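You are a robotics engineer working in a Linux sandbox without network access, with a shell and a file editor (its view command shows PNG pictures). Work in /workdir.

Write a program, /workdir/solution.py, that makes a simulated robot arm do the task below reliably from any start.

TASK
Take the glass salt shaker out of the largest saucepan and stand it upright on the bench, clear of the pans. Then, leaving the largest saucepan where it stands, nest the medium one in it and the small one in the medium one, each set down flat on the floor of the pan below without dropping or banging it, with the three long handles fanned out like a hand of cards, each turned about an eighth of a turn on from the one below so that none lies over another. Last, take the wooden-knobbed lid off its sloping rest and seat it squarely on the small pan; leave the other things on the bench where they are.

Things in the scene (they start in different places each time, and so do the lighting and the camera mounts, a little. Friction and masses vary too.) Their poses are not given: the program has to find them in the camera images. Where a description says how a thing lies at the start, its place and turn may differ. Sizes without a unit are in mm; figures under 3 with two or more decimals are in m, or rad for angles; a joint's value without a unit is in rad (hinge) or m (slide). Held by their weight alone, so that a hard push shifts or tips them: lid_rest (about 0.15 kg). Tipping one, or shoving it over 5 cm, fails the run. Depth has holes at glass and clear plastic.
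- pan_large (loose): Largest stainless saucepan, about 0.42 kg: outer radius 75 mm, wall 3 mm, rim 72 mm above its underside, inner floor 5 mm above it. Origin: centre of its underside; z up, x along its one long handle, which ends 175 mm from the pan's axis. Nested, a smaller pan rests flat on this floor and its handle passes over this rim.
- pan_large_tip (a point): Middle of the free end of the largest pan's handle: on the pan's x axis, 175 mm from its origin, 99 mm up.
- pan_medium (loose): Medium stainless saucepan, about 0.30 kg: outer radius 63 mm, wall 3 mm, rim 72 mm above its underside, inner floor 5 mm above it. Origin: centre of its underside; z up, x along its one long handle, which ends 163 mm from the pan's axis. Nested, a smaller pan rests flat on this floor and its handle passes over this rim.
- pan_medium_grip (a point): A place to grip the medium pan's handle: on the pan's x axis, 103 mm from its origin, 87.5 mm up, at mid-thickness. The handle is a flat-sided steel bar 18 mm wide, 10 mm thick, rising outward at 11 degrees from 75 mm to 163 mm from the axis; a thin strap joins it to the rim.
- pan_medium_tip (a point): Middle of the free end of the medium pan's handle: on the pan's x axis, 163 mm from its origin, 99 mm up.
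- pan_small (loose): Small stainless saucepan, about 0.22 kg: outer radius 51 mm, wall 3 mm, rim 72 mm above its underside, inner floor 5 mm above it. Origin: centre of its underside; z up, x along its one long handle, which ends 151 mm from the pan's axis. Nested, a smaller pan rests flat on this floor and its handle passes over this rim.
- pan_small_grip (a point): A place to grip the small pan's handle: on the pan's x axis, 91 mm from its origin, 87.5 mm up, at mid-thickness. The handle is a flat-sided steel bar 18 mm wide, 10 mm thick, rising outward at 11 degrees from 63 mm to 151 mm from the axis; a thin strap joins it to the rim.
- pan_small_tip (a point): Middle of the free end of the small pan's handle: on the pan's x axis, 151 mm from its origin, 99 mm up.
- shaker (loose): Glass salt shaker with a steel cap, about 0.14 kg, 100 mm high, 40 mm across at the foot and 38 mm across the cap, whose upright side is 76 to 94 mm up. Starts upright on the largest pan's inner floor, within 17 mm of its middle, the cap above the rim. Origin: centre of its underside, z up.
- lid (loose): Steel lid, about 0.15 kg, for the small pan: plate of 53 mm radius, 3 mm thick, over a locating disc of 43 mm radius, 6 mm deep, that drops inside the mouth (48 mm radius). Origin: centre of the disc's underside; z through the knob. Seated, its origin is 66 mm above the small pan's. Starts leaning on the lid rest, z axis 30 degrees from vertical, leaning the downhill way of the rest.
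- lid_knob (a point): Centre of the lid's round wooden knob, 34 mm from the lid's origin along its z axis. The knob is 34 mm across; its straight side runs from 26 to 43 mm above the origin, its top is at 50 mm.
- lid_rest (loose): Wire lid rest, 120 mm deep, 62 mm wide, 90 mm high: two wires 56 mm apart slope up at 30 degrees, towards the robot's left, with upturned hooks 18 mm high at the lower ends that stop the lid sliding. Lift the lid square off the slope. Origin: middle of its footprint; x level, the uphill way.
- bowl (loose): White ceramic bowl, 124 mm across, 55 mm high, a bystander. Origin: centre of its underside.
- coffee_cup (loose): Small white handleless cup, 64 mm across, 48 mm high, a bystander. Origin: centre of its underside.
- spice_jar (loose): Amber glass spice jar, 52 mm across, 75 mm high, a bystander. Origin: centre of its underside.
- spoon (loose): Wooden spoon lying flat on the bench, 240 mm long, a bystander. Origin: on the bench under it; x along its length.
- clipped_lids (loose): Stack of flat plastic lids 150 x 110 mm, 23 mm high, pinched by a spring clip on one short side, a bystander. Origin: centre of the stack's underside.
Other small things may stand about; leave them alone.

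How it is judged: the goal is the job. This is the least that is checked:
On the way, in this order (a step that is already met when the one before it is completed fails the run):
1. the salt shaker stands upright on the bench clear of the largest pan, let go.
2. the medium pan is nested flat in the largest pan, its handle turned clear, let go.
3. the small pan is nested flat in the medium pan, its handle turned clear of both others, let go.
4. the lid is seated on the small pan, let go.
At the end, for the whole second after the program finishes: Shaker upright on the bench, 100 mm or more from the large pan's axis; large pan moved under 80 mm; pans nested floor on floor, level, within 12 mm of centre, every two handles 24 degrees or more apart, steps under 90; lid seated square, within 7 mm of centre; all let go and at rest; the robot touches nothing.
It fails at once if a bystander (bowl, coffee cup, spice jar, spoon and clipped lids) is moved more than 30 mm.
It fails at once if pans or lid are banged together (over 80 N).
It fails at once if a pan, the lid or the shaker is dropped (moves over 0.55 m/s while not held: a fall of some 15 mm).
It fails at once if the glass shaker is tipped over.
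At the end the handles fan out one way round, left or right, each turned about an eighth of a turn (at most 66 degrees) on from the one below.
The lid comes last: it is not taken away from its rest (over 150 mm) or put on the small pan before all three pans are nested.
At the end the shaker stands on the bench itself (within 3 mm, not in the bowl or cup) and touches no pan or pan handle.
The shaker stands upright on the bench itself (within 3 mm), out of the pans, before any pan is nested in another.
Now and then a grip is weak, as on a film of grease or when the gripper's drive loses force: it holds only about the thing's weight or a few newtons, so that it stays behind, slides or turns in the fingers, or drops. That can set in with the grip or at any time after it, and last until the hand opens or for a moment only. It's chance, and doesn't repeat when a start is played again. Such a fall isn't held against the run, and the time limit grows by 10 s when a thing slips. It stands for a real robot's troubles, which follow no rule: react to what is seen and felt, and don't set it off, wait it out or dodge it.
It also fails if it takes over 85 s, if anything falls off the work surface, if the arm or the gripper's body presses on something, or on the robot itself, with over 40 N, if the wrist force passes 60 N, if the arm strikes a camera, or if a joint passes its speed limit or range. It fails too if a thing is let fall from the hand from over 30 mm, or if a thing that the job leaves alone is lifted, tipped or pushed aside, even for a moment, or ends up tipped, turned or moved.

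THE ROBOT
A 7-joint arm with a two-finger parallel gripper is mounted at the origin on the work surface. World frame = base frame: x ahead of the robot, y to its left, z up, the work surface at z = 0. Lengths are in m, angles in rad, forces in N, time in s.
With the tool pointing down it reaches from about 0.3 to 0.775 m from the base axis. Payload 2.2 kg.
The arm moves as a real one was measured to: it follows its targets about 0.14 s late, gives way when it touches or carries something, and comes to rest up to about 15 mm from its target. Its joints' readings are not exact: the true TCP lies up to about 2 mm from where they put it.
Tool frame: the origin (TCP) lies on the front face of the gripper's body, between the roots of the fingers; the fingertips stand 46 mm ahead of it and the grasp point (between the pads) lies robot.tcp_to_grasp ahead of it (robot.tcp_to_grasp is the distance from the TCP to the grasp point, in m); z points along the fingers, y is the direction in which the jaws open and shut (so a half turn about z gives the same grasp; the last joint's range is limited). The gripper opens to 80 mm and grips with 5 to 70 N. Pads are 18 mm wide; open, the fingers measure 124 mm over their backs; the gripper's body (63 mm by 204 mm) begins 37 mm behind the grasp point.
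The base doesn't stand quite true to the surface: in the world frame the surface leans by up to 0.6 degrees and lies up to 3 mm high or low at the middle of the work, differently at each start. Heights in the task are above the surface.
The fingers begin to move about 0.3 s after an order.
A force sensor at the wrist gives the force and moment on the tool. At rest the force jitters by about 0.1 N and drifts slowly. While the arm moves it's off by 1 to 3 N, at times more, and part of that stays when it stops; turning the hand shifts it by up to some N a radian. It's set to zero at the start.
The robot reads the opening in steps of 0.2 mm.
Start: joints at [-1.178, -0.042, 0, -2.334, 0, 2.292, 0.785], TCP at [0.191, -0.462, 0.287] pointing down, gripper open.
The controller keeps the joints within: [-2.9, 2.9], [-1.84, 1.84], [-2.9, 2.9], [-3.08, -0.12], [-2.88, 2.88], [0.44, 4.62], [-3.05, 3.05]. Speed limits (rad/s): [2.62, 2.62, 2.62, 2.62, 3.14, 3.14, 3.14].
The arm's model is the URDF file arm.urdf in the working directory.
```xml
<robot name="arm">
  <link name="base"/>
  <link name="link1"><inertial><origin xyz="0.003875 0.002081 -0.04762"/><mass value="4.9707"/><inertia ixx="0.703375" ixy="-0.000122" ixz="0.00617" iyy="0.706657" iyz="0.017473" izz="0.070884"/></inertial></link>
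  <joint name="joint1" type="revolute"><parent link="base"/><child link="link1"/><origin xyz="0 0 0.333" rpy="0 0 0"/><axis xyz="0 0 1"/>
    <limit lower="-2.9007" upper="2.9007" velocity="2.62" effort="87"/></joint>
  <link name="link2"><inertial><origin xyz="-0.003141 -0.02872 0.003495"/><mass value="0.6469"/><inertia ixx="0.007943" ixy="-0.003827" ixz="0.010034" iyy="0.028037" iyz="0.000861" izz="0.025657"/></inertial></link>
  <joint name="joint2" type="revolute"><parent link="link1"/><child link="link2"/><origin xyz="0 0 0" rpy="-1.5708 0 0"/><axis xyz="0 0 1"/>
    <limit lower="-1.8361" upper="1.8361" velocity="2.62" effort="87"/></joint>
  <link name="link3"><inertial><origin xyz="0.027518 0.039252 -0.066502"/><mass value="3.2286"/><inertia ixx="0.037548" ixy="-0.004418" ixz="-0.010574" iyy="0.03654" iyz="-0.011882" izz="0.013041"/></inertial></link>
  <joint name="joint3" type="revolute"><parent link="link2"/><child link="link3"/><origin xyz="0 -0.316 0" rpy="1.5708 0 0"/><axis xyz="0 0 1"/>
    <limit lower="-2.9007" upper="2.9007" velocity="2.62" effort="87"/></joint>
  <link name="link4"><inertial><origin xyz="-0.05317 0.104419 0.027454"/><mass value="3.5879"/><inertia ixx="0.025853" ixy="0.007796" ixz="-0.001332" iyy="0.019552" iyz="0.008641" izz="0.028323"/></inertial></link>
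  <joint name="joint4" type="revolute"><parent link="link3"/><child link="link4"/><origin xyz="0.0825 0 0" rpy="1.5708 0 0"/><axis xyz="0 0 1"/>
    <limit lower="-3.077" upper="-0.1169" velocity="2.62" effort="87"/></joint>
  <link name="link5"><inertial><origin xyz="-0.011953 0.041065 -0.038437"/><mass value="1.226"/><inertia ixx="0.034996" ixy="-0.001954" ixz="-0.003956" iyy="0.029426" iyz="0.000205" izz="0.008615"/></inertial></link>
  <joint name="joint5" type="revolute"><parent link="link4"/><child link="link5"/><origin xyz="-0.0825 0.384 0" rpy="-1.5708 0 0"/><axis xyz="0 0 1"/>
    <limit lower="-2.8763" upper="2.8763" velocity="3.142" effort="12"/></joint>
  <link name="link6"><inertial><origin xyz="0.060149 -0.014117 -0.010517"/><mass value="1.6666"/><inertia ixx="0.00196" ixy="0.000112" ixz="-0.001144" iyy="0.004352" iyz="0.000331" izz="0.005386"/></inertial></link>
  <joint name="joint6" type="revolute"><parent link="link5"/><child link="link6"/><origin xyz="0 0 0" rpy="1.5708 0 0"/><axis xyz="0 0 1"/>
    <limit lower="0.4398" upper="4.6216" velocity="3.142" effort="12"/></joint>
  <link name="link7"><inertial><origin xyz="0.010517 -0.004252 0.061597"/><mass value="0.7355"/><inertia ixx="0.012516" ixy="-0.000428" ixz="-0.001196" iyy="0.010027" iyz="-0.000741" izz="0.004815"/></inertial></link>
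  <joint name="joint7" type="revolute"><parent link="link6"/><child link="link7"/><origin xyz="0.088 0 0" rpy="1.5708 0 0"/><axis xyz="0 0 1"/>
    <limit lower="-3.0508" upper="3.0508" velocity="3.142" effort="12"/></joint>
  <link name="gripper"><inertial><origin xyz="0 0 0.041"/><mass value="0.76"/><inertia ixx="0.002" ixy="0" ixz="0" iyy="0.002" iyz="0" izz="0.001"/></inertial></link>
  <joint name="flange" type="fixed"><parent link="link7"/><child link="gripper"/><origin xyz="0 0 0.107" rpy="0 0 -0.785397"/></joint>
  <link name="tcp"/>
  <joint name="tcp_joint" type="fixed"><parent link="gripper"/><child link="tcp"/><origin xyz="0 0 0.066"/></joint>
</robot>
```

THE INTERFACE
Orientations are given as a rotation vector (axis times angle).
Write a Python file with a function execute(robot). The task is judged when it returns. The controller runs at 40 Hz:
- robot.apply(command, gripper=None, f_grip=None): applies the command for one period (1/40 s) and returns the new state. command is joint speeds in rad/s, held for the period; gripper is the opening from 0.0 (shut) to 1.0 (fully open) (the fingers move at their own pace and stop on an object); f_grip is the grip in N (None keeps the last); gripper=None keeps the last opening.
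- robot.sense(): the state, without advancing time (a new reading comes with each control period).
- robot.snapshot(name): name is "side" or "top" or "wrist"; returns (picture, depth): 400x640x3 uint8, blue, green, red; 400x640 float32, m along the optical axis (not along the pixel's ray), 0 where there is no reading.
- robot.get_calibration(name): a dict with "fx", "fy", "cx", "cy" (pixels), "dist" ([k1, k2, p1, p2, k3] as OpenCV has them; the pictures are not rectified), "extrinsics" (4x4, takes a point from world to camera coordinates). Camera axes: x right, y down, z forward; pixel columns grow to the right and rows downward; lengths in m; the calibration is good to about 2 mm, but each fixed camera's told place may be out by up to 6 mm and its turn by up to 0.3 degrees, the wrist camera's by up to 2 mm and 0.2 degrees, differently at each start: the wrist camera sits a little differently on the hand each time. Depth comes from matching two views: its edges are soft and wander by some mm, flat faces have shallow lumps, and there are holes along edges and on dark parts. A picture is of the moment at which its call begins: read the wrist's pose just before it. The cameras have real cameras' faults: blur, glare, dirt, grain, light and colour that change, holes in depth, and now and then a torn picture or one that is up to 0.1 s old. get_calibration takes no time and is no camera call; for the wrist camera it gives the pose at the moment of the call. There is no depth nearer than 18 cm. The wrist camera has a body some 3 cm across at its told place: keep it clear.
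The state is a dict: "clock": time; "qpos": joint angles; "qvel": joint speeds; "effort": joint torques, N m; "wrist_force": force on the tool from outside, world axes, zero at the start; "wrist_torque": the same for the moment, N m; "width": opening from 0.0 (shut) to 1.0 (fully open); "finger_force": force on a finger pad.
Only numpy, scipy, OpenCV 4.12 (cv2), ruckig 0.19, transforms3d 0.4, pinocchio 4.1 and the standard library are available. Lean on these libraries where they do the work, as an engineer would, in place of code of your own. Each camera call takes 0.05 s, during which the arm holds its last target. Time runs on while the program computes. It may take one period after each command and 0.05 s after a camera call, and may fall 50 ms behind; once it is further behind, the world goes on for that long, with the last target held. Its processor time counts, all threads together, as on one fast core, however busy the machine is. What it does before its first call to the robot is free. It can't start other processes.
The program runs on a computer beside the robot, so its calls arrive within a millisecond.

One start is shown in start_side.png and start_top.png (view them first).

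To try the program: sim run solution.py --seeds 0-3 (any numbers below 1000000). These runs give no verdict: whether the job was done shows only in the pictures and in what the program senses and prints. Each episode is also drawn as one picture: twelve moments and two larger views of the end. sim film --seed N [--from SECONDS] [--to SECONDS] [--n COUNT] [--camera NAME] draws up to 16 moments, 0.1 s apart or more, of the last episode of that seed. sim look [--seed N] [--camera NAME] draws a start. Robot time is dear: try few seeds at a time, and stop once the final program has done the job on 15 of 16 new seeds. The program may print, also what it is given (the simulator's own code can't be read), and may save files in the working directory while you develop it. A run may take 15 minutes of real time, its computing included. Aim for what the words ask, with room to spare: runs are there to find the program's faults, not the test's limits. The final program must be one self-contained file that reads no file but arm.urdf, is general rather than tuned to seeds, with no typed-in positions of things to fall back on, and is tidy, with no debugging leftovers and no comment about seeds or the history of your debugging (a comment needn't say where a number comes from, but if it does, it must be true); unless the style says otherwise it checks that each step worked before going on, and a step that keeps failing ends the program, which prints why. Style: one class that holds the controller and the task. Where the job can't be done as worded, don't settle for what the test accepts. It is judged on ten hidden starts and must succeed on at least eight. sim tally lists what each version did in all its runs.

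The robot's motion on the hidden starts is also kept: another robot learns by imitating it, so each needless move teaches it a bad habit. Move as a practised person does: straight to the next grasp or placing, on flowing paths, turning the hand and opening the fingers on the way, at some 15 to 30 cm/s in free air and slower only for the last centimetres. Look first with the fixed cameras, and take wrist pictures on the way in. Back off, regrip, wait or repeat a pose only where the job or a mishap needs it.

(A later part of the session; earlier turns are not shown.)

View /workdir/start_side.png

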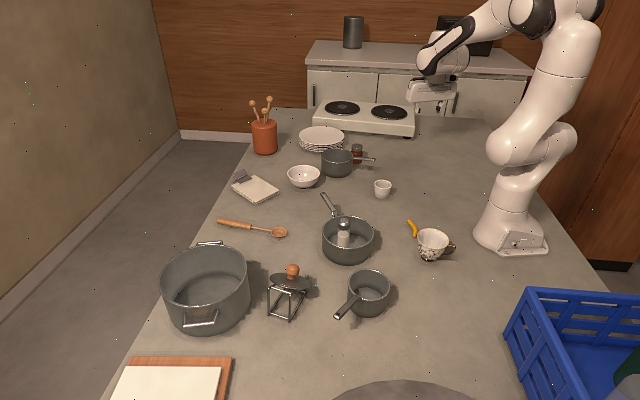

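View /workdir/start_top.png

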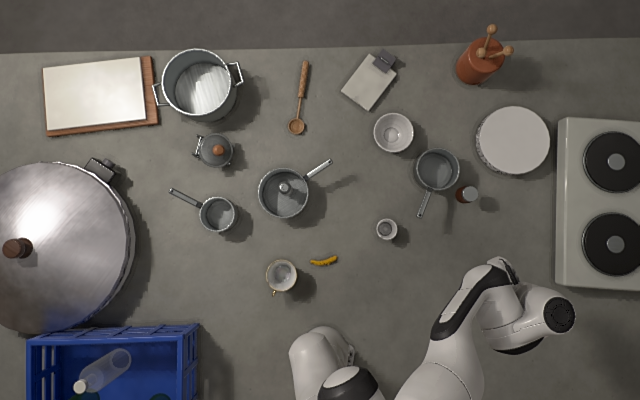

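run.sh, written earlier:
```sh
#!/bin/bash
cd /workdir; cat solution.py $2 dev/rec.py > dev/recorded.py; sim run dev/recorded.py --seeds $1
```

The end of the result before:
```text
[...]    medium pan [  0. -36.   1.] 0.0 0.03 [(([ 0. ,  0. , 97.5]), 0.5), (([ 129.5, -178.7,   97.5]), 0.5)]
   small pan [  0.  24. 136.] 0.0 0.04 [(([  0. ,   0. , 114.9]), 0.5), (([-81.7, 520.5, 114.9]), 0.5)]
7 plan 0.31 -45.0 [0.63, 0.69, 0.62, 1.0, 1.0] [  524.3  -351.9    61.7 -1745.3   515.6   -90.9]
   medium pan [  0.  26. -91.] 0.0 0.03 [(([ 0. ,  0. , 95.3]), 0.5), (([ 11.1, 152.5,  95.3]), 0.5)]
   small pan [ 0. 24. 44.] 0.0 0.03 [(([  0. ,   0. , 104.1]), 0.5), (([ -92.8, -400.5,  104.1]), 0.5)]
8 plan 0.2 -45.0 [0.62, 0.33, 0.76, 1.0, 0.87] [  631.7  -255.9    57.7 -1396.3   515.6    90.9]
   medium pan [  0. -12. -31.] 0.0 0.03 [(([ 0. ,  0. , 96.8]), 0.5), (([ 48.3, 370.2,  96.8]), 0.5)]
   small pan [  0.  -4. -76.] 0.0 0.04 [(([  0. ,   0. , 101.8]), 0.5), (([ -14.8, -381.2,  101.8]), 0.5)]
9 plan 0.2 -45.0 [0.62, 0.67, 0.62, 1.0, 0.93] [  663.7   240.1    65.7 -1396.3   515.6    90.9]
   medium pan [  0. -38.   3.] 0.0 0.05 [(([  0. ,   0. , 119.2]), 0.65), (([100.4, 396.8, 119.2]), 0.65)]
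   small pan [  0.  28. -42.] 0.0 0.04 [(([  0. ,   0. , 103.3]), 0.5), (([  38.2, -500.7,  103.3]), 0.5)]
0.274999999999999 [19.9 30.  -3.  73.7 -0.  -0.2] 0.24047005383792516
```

```bash
cd /workdir; cat > dev/stale.py <<'E'
import sys; sys.path.insert(0,'.')
from solution import *
from armsim import Fake
import pickle
np.set_printoptions(precision=1,suppress=True,linewidth=220)
c=PanNester(Fake())
for k in sys.argv[1:]:
    L=pickle.load(open(f'runs/r{k}.pkl','rb')); G=[]; seen=set()
    for i,n,_,r in L['fits']:
        if r is None or (len(r)==2 and not r[0]) or (i,n) in seen: continue
        seen.add((i,n)); p=r[1] if len(r)==2 else r; st=L['pics'][i][1]; v=(c.jacobian(st['qpos'],c.flange)@st['qvel'])[:3]
        g=[g for g in G if g[0]==n and st['clock']-g[1][-1][0]<.3]
        if g: g[0][1].append((st['clock'],p,v))
        else: G.append((n,[(st['clock'],p,v)]))
    for n,g in G:
        v=np.mean([x[2] for x in g],0); sp=np.linalg.norm(v)
        if sp<.04: continue
        a=np.array([x[1][:3]@v/sp for x in g])*1e3
        print(k,f'{g[0][0]:.2f}',n,'v',np.array([np.linalg.norm(x[2]) for x in g])*100,'ahead',a-a.min(),'yaw',np.degrees([x[1][3]-g[0][1][3] for x in g]))
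E
python3 dev/stale.py 0 1 2 3 4
```

```text
0 2.60 large pan v [28.  26.4] ahead [0. 0.] yaw [ 0. -0.]
0 2.60 shaker v [28.  26.4] ahead [0.  0.6] yaw [ 0. -0.]
0 8.04 shaker v [22.8 12.4] ahead [0.  0.1] yaw [ 0. -0.]
0 8.77 medium pan v [23.5 13.8] ahead [0.  0.1] yaw [0.  0.3]
0 14.67 medium pan v [22.5 12.5] ahead [0. 0.] yaw [0.  0.1]
0 15.84 small pan v [17.3 15.4 16.6] ahead [ 0.4 19.3  0. ] yaw [ 0.   4.5 -0.6]
0 21.89 small pan v [22.4 12.6] ahead [0.1 0. ] yaw [ 0.  -0.6]
0 22.89 lid v [28.  24.3] ahead [0.5 0. ] yaw [0.  0.1]
0 29.17 lid v [22.6 12.7] ahead [0.  0.1] yaw [0. 0.]
1 2.69 large pan v [27.9 27.1] ahead [0.5 0. ] yaw [0. 0.]
1 2.69 shaker v [27.9 27.1] ahead [0.  0.3] yaw [ 0. -0.]
1 8.18 shaker v [15.6 20.3] ahead [0.  0.2] yaw [0. 0.]
1 8.38 medium pan v [25.5 22.3] ahead [0.  0.1] yaw [0.  0.2]
2 2.83 large pan v [27.9 27.2] ahead [0.2 0. ] yaw [0.  0.2]
2 2.83 shaker v [27.9 27.2] ahead [0. 0.] yaw [ 0. -0.]
2 7.76 shaker v [20.8 16.4] ahead [0.3 0. ] yaw [ 0. -0.]
2 8.38 medium pan v [27.2 28. ] ahead [0.1 0. ] yaw [ 0. -0.]
3 2.23 large pan v [27.9 27.2] ahead [0.2 0. ] yaw [ 0.  -0.1]
3 2.23 shaker v [27.9 27.2] ahead [0.  0.2] yaw [0. 0.]
3 7.47 shaker v [22.7 17.2] ahead [0.1 0. ] yaw [0. 0.]
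3 8.00 medium pan v [21.  17.1] ahead [0. 0.] yaw [0.  0.2]
4 3.08 large pan v [28.2 27.2 27.2 26.9 20.7] ahead [19.   0.   9.   0.1  7.5] yaw [ 0.  -1.7  0.1 -0.   0.8]
4 3.08 shaker v [28.2 27.2 27.2 26.9] ahead [18.9  0.   8.9  0.1] yaw [ 0. -0. -0. -0.]
4 8.45 shaker v [20.5 11.7] ahead [0.  0.1] yaw [ 0. -0.]
4 9.68 medium pan v [7.6 7.3] ahead [0.2 0. ] yaw [ 0.  -0.1]
```

```bash
cd /workdir; PYTHONPATH=dev python3 - <<'E'
from ed import *
rep('''                marks = np.array([[0, 0, 0], thing.grips[0]])
                for other in earlier:
                    if np.abs(self.to_world(pose, marks) - self.to_world(other, marks)).max() < 0.002:
''','''                for other in earlier:
                    apart = pose - other
                    if np.linalg.norm(apart[:3]) < 0.0012 and np.abs(apart[3:]).max() < 0.05:
''')
rep("pictures=5","pictures=6")
save()
E
time dev/run.sh 1-4; grep -h "lower\|EXC" ev/r[5-8].txt; python3 dev/marg.py 5 6 7 8
```

```text
seed 1: ran (30.39 s, 0.77 s of it while the program computed)
  peaks (forces smoothed over 0.04 s; joint_speed as a share of its limit): {'wrist_N': 6.04, 'joint_speed': 0.7}
  printed:
    record 7 pics 23 final (from large): [ -0.5  -2.9   4.9 -45. ] [ -0.3  -3.8   9.7 -90.9] [-163.5   15.7    0.8   54.3] [ -1.4  -2.8  75.9 -45.7]
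seed 2: ran (36.63 s, 0.9 s of it while the program computed)
  peaks (forces smoothed over 0.04 s; joint_speed as a share of its limit): {'wrist_N': 7.94, 'joint_speed': 0.63}
  printed:
    At 10.7 s the medium pan turned in the fingers.
    record 8 pics 26 final (from large): [  0.6   0.1   4.6 -44.7] [  2.3  -0.    9.6 -90.6] [-206.6 -162.3   -1.9  131.4] [ 3.9  0.3 75.9 27. ]
seed 3: ran (29.11 s, 0.63 s of it while the program computed)
  peaks (forces smoothed over 0.04 s; joint_speed as a share of its limit): {'wrist_N': 5.56, 'joint_speed': 0.55}
  printed:
    record 6 pics 21 final (from large): [  1.5   0.    4.7 -44.7] [  3.2   0.5  10.  -90.3] [  98.1 -104.6    0.7  118. ] [ 3.5  1.1 75.7  8. ]
seed 4: ran (30.43 s, 0.68 s of it while the program computed)
  peaks (forces smoothed over 0.04 s; joint_speed as a share of its limit): {'wrist_N': 5.39, 'joint_speed': 0.64}
  printed:
    record 5 pics 21 final (from large): [-1.   0.3  3.2 44.1] [-0.3  1.   8.  89.9] [  70.9 -114.7   -2.1  -94. ] [   0.8    1.5   74.  -154. ]
seed 1 drawn, picture: /workdir/pics/film_20_1.png
seed 2 drawn, picture: /workdir/pics/film_20_2.png
seed 3 drawn, picture: /workdir/pics/film_20_3.png
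seed 4 drawn, picture: /workdir/pics/film_20_4.png
4 run
  4.97-  6.42 lower ['shaker'] 83ms (None, ([ 0.1, -0.2, -2. ]))
 12.67- 13.99 lower ['medium pan'] 106ms (None, ([-0. , -0.2, -0.5]))
 19.39- 20.69 lower ['small pan'] 103ms (None, ([-0.1,  0.3, -0.1]))
 26.57- 27.57 lower ['lid'] 68ms (None, ([-0.3,  0.3,  1.9]))
  5.06-  6.36 lower ['shaker'] 77ms (None, ([ 0.1, -0.5, -0.6]))
 11.18- 12.66 lower ['medium pan'] 87ms (None, ([-0.2,  0.3, -0.3]))
 18.28- 19.61 lower ['small pan'] 72ms (None, ([-0.1, -0.3, -0.3]))
 25.26- 26.33 lower ['lid'] 54ms (None, ([ 0. ,  0.3, -1.6]))
  5.65-  7.00 lower ['shaker'] 78ms (None, ([-0.5, -0.4, -1.5]))
 12.18- 13.45 lower ['medium pan'] 76ms (None, ([-0.3, -0.8,  0.5]))
 19.60- 21.07 lower ['small pan'] 109ms (None, ([-0.5,  0.4,  0.4]))
 26.50- 27.52 lower ['lid'] 68ms (None, ([-0.2, -0. , -0.6]))
  4.89-  6.27 lower ['shaker'] 73ms (None, ([-0.8, -0.3, -0.7]))
  9.33- 10.71 follow [] 102ms EXC
 11.28- 12.86 lower ['medium pan'] 82ms (None, ([ 0.2, -1.5,  2.7]))
 17.96- 19.48 lower ['medium pan'] 86ms (None, ([-0.3,  0.6, -0.7]))
 25.48- 26.81 lower ['small pan'] 84ms (None, ([-0.4, -0.9, -0.5]))
 32.56- 33.48 lower ['lid'] 76ms (None, ([-0.5,  0.3,  1.5]))
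5 {'medium pan': (0.85, 1.23), 'small pan': (0.84, 1.03)}
6 {'medium pan': (0.94, 1.11), 'small pan': (0.87, 1.12)}
7 {'medium pan': (0.9, 1.04), 'small pan': (0.83, 1.17)}
8 {'medium pan': (-0.52, 1.05), 'small pan': (0.79, 1.06)}

real	1m23.808s
user	0m0.040s
sys	0m0.002s
```

```bash
cd /workdir; python3 dev/plot.py 8 8 21; sed -n '12,45p' ev/r8.txt; sim film --seed 2 --from 9.6 --to 14.1 --n 16 --camera wrist
```

View /workdir/dev/a.png

View /workdir/pics/film_20_2.png

```text
  4.89-  6.27 lower ['shaker'] 73ms (None, ([-0.8, -0.3, -0.7]))
  6.29-  6.29 plan [] 39ms (np.float64(-45.0), [([30., 38.]), ([ 70., 173.]), ([110., 110.])])
  6.29-  7.24 withdraw ['shaker'] 46ms 
  7.44-  7.44 fit ['shaker'] 7ms (111, ([ 286.7, -226.3,   -4. ,   34.4,    0. ,    0. ]))
  7.54-  7.54 fit ['shaker'] 6ms (108, ([ 286.5, -226.4,   -4.2,   34.4,    0. ,    0. ]))
  7.72-  7.72 fit ['medium pan'] 11ms (506, ([ 430.2, -268.1,   -4.3,  210.8,    0.3,   -0.1]))
  7.82-  7.82 fit ['medium pan'] 17ms (555, ([ 430.7, -268.2,   -3.9,  211.2,    0.2,   -0.1]))
  7.57-  9.04 pick ['medium pan'] 194ms 
  9.04-  9.13 carry_path ['medium pan'] 106ms [(([ 347.3, -318.1,   88.2]), 0.25), (([ 311.3, -318.1,   88.2]), 0.25), (([ 311.3, -318.1,  213.1]), 0.4), (([ 416.8, -123.7,  213.1]), 0.65)]
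  9.13-  9.33 secure ['medium pan'] 13ms 
  9.33- 10.71 follow [] 102ms EXC
 10.98- 10.98 free_spot ['medium pan'] 7ms 
 10.98- 11.28 follow [] 15ms 
 11.28- 12.86 lower ['medium pan'] 82ms (None, ([ 0.2, -1.5,  2.7]))
 10.98- 12.86 put_aside ['medium pan'] 112ms 
 14.71- 14.71 fit ['medium pan'] 11ms (1149, ([ 401.5, -306.4,   -4.3,  210.9,    0.1,   -0.3]))
 14.71- 14.71 search ['medium pan'] 14ms 
 14.78- 14.78 fit ['medium pan'] 19ms (1134, ([ 401.6, -306.3,   -4.3,  210.8,    0.2,   -0.2]))
 14.88- 14.88 fit ['medium pan'] 18ms (1133, ([ 401.6, -306.2,   -4.2,  210.9,    0.3,   -0.3]))
 10.71- 14.91 recover ['medium pan'] 354ms 
 14.91- 15.01 plan [] 150ms (np.float64(-45.0), [([30.8, 38. ]), ([ 70., 173.]), ([110., 110.])])
 15.08- 15.08 fit ['medium pan'] 10ms (1100, ([ 401.6, -306.3,   -4.2,  211.4,    0.1,   -0.3]))
 15.18- 15.18 fit ['medium pan'] 15ms (1101, ([ 401.6, -306.3,   -4.2,  210.9,    0.1,   -0.3]))
 15.01- 16.41 pick ['medium pan'] 144ms 
 16.41- 16.41 carry_path ['medium pan'] 62ms [(([ 318.6, -356.5,  213.1]), 0.5), (([ 416.8, -123.7,  213.1]), 0.65)]
 16.41- 16.68 secure ['medium pan'] 29ms 
 16.68- 17.96 follow [] 75ms 
 17.96- 19.48 lower ['medium pan'] 86ms (None, ([-0.3,  0.6, -0.7]))
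 19.51- 19.51 plan [] 30ms (np.float64(-45.0), [([ 70., 173.]), ([110., 110.])])
 19.51- 20.43 withdraw ['medium pan'] 55ms 
 20.66- 20.66 fit ['medium pan'] 23ms (766, ([493.3, -62.7,  11.8, 219. ,   0.2,  -0.1]))
 20.76- 20.76 fit ['medium pan'] 12ms (774, ([493.8, -63.9,   2.4, 218.4,   0.3,  -0.2]))
 20.86- 20.86 fit ['medium pan'] 17ms (820, ([493.8, -64. ,   2.4, 218.2,   0.4,  -0.1]))
 22.08- 22.08 fit ['small pan'] 18ms (1000, ([402.1, 244.2,  -0.5,  70.6,   0.3,  -0.3]))
picture: /workdir/pics/part_1_2.png
```

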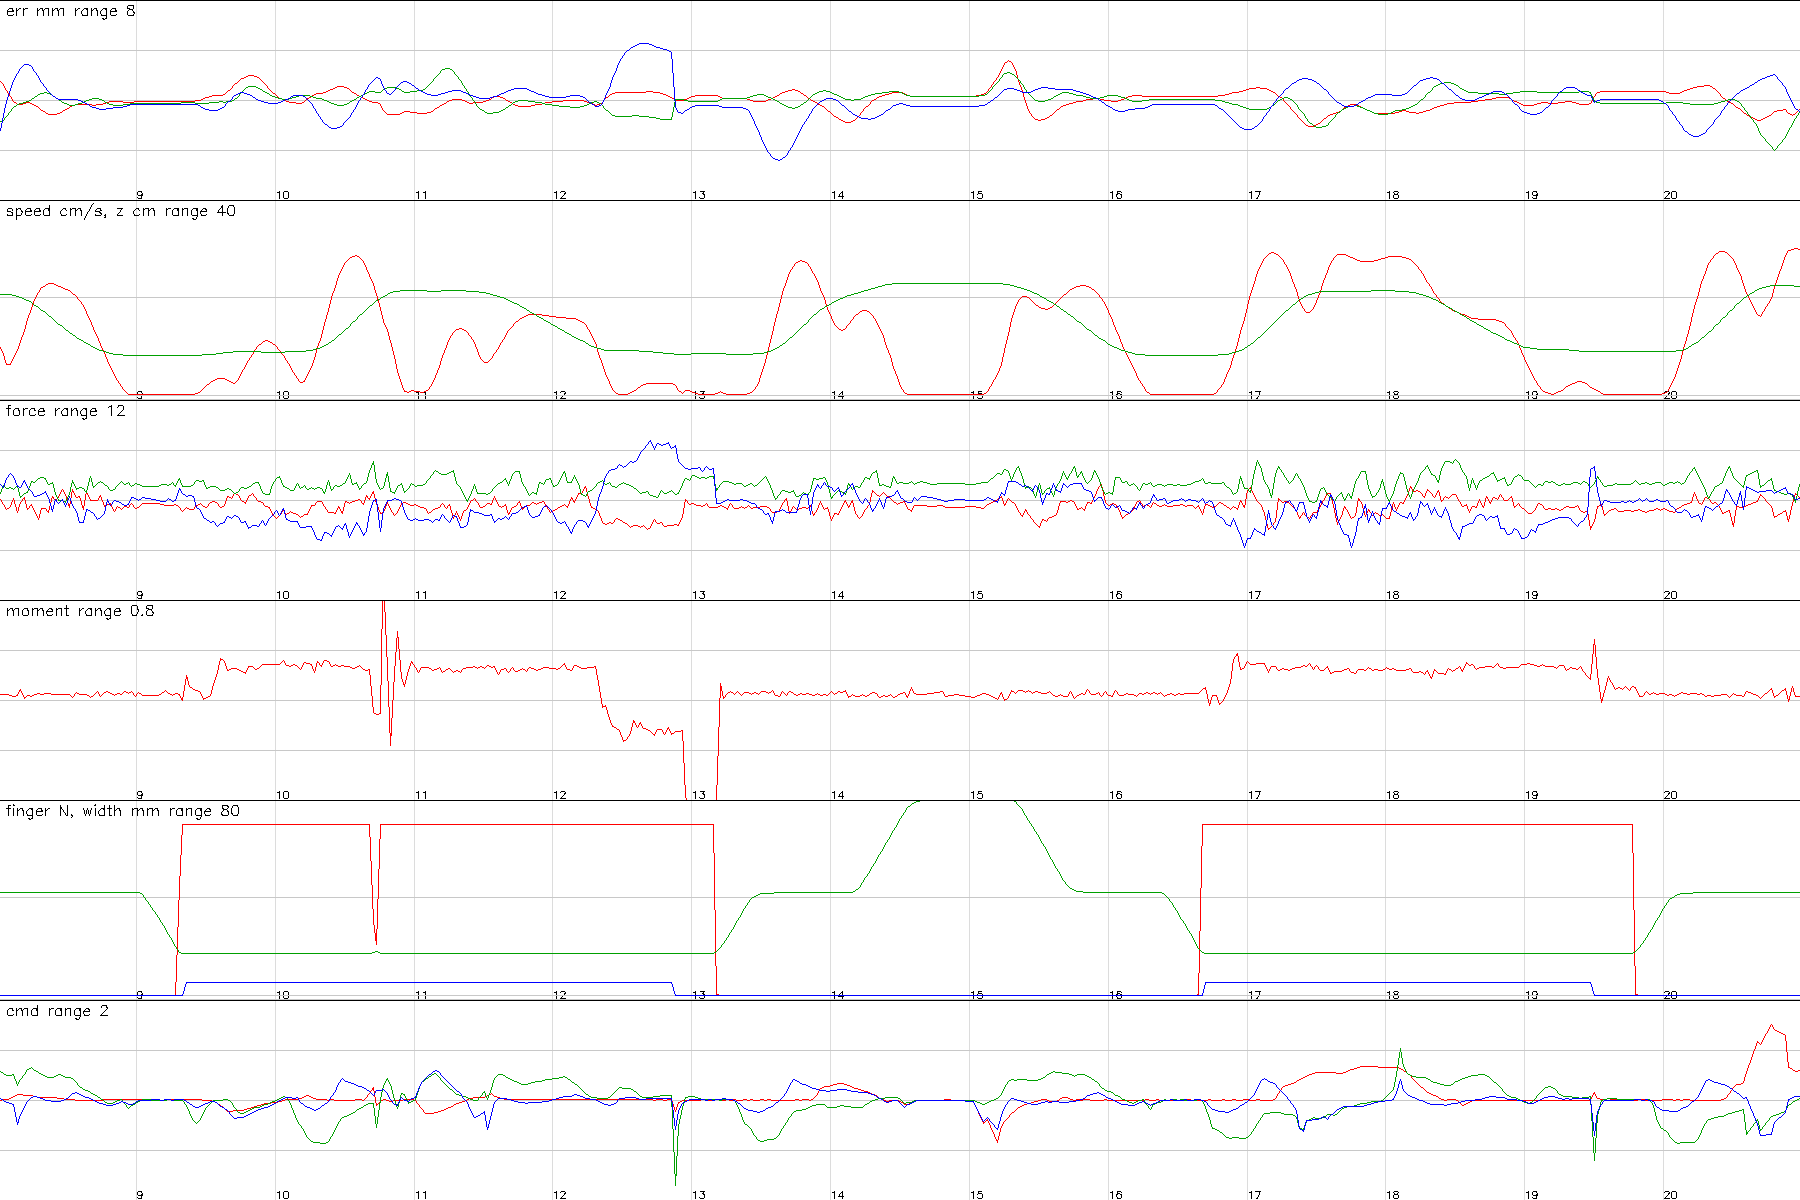

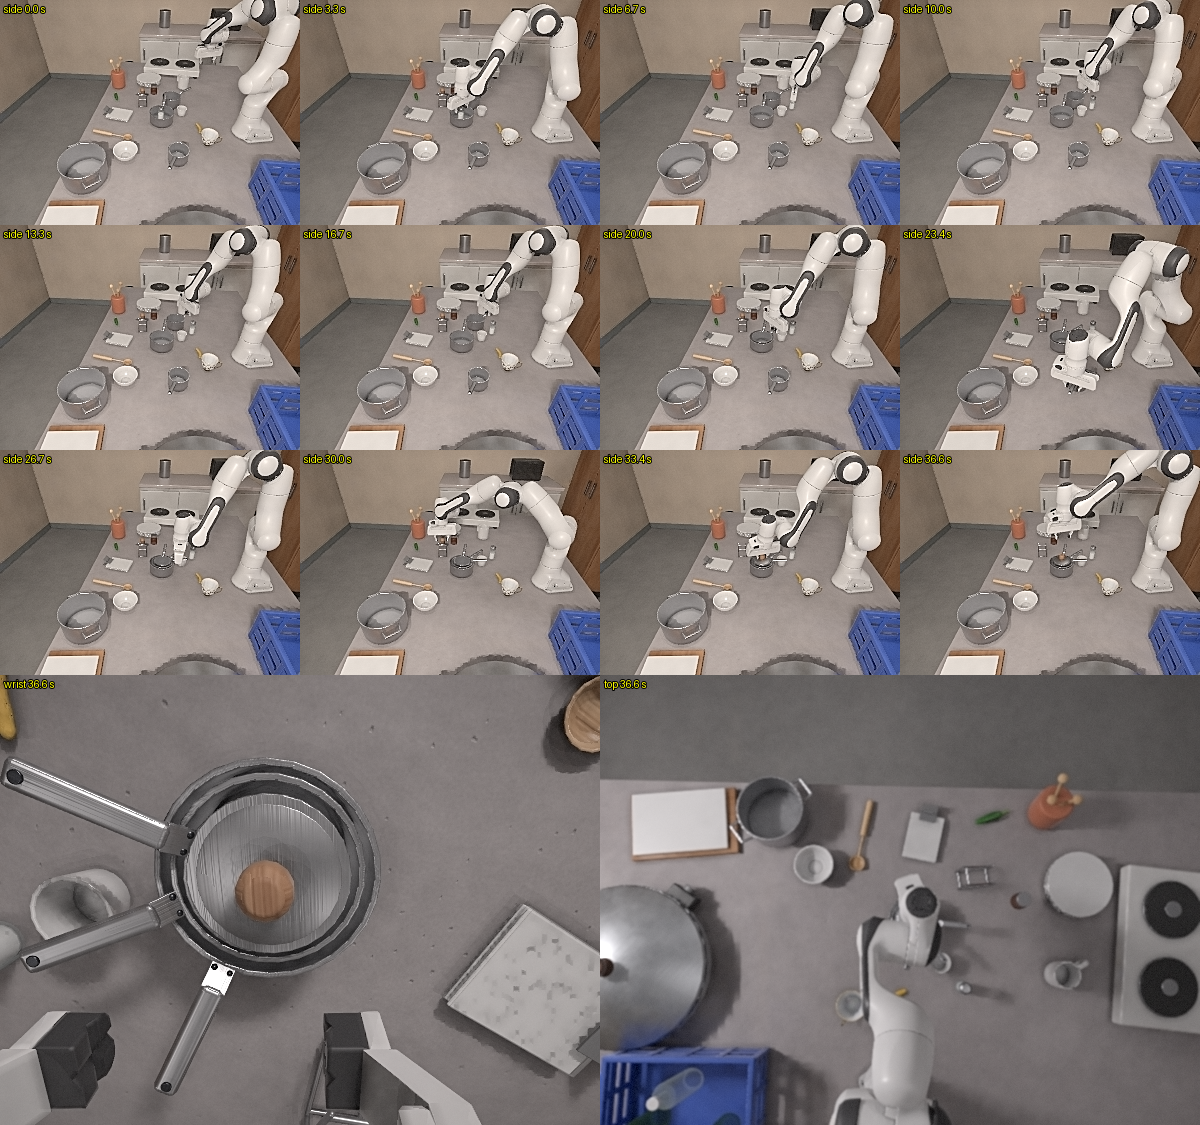

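View /workdir/pics/part_1_2.png

```bash
cd /workdir; sim film --seed 2 --from 10.0 --to 11.1 --n 12 --camera side; python3 - <<'E'
import pickle,numpy as np
np.set_printoptions(precision=2,suppress=True,linewidth=220)
for s in pickle.load(open('runs/r8.pkl','rb'))['log']:
    if 10.55<s['clock']<11 or 12.75<s['clock']<13.25: print(round(s['clock'],3),s['plan'][:3]*1e3,s['wrist_force'],s['wrist_torque'],round(s['mom'],2),round(s['finger_force']),round(s['width']*80,1))
E
```

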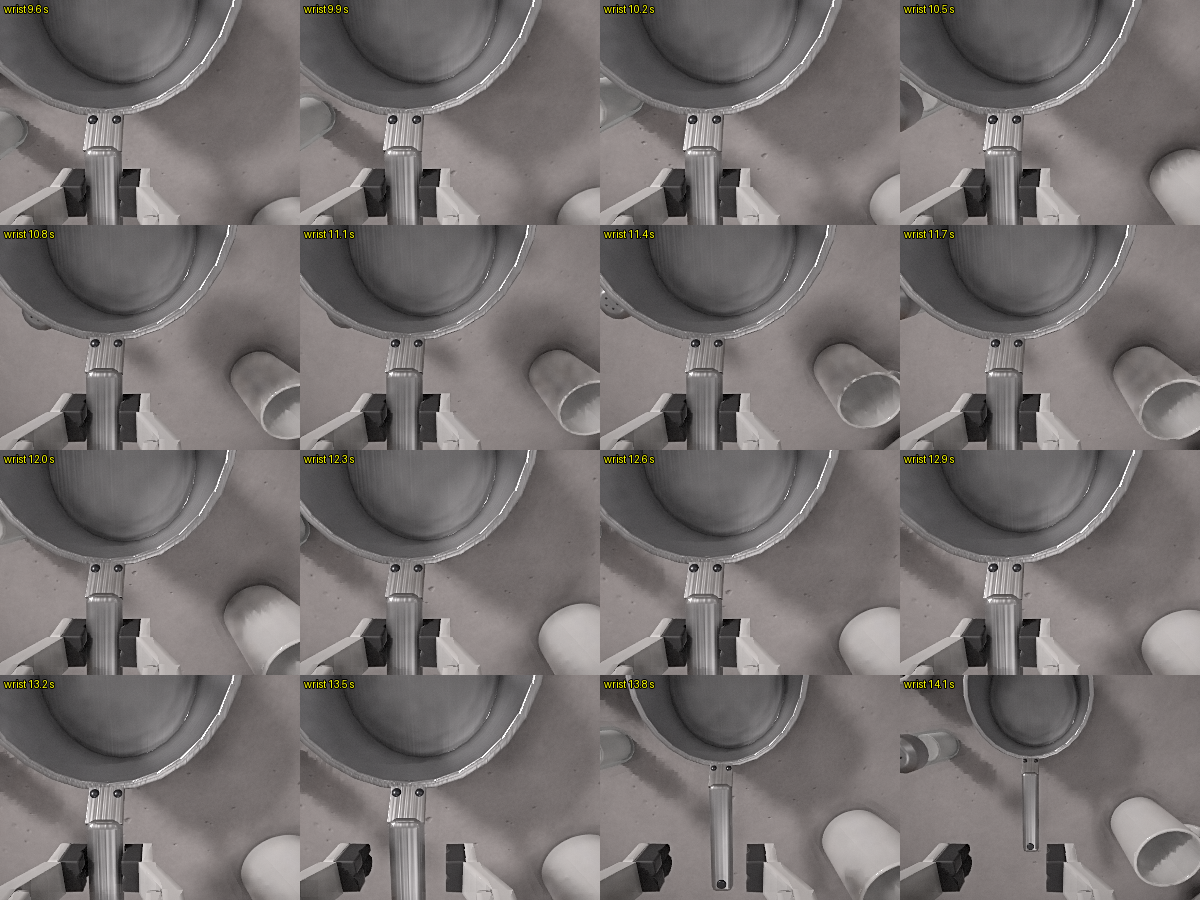

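```text
picture: /workdir/pics/part_2_2.png
10.558 [ 311.27 -318.06  149.32] [-0.24  1.86 -3.77] [-0.11  0.24  0.01] 0.25 70 17.2
10.583 [ 311.27 -318.06  156.02] [-0.    2.05 -2.7 ] [-0.12  0.25  0.02] 0.26 70 17.2
10.608 [ 311.27 -318.06  162.66] [ 0.04  1.26 -3.23] [-0.12  0.25  0.01] 0.28 70 17.2
10.633 [ 311.27 -318.06  169.15] [-0.56  1.9  -4.24] [-0.1   0.23 -0.  ] 0.25 70 17.2
10.658 [ 311.27 -318.06  175.41] [ 0.58  2.12 -3.75] [-0.11  0.22  0.02] 0.24 70 17.2
10.683 [ 311.27 -318.06  181.34] [ 0.03  3.45 -1.5 ] [0.18 0.02 0.05] 0.24 70 17.2
10.708 [ 311.29 -318.02  186.87] [ 1.03  4.58 -0.03] [ 0.09 -0.09 -0.02] -0.1 31 17.5
10.733 [ 311.34 -317.93  192.05] [-0.43  2.08  0.03] [ 0.01 -0.09 -0.01] -0.12 21 17.7
10.758 [ 311.39 -317.84  197.09] [-1.62  1.25 -3.75] [-0.76  0.99 -0.02] -0.11 70 17.2
10.783 [ 311.44 -317.75  201.73] [-1.47  1.48 -1.15] [-0.08  0.27  0.01] 1.3 70 17.2
10.808 [ 311.48 -317.68  205.73] [-0.25  3.29 -0.08] [ 0.3  -0.17  0.02] 0.25 70 17.2
10.833 [ 311.51 -317.62  208.85] [-1.2   0.99 -0.04] [-0.04  0.2   0.01] -0.36 70 17.2
10.858 [ 311.53 -317.58  210.93] [-1.89  0.78  0.18] [-0.29  0.45  0.01] 0.21 70 17.2
10.883 [ 311.54 -317.56  212.12] [-1.52  1.57  0.03] [-0.07  0.2  -0.  ] 0.55 70 17.2
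10.908 [ 311.55 -317.55  212.68] [-0.44  1.95 -0.21] [-0.    0.11  0.02] 0.18 70 17.2
10.933 [ 311.55 -317.55  212.84] [-0.35  0.89 -1.4 ] [-0.27  0.11 -0.01] 0.11 70 17.2
10.958 [ 311.55 -317.55  212.85] [-0.49  1.41 -2.31] [-0.21  0.22  0.01] 0.23 70 17.2
10.983 [ 311.55 -317.55  212.85] [-0.67  2.01 -2.5 ] [-0.13  0.23  0.01] 0.31 70 17.2
12.758 [ 316.85 -353.96   82.89] [-2.78  0.36  6.73] [ 0.27 -0.14  0.04] -0.24 70 17.2
12.783 [ 316.85 -353.96   82.39] [-2.65  1.12  6.55] [ 0.27 -0.16  0.08] -0.24 70 17.2
12.808 [ 316.85 -353.96   81.89] [-3.16  0.77  6.71] [ 0.21 -0.14  0.01] -0.28 70 17.2
12.833 [ 316.85 -353.96   81.39] [-3.03  0.86  6.93] [ 0.22 -0.18  0.01] -0.22 70 17.2
12.858 [ 316.85 -353.96   80.89] [-3.05  1.09  6.18] [ 0.17 -0.19 -0.04] -0.28 70 17.2
12.883 [ 317.08 -355.49   84.71] [-2.98  0.65  6.55] [ 0.15 -0.19 -0.01] -0.25 70 17.2
12.908 [ 317.08 -355.49   84.71] [-3.02  0.73  4.59] [ 0.22 -0.16  0.01] -0.25 70 17.2
12.933 [ 317.08 -355.49   84.71] [-1.93  1.85  4.11] [ 0.6  -0.48  0.01] -0.24 70 17.2
12.958 [ 317.08 -355.49   84.71] [0.09 2.62 3.78] [ 0.78 -0.68  0.05] -0.76 70 17.2
12.983 [ 317.08 -355.49   84.71] [-0.51  2.29  3.71] [ 0.73 -0.59  0.08] -0.99 70 17.2
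13.008 [ 317.08 -355.49   84.71] [-0.42  2.94  3.81] [ 0.72 -0.6   0.09] -0.88 70 17.2
13.033 [ 317.08 -355.49   84.71] [-0.62  2.85  3.82] [ 0.73 -0.54  0.08] -0.89 70 17.2
13.058 [ 317.08 -355.49   84.71] [-0.6   2.61  3.86] [ 0.69 -0.54  0.09] -0.83 70 17.2
13.083 [ 317.08 -355.49   84.71] [-0.78  2.66  3.41] [ 0.73 -0.55  0.09] -0.8 70 17.2
13.108 [ 317.08 -355.49   84.71] [-0.47  2.6   4.04] [ 0.69 -0.55  0.09] -0.86 70 17.2
13.133 [ 317.08 -355.49   84.71] [-0.92  2.82  3.67] [ 0.7  -0.52  0.09] -0.82 70 17.2
13.158 [ 317.08 -355.49   84.71] [-0.84  2.77  3.78] [ 0.71 -0.54  0.1 ] -0.82 70 17.2
13.183 [ 317.08 -355.49   84.71] [-0.96  1.15 -0.43] [-0.05  0.1  -0.03] -0.82 0 18.0
13.208 [ 317.08 -355.49   84.71] [-0.63  1.91 -0.42] [0.02 0.05 0.01] 0.13 0 19.5
13.233 [ 317.08 -355.49   84.71] [-0.78  2.16 -0.13] [0.02 0.06 0.02] 0.01 0 21.3
```

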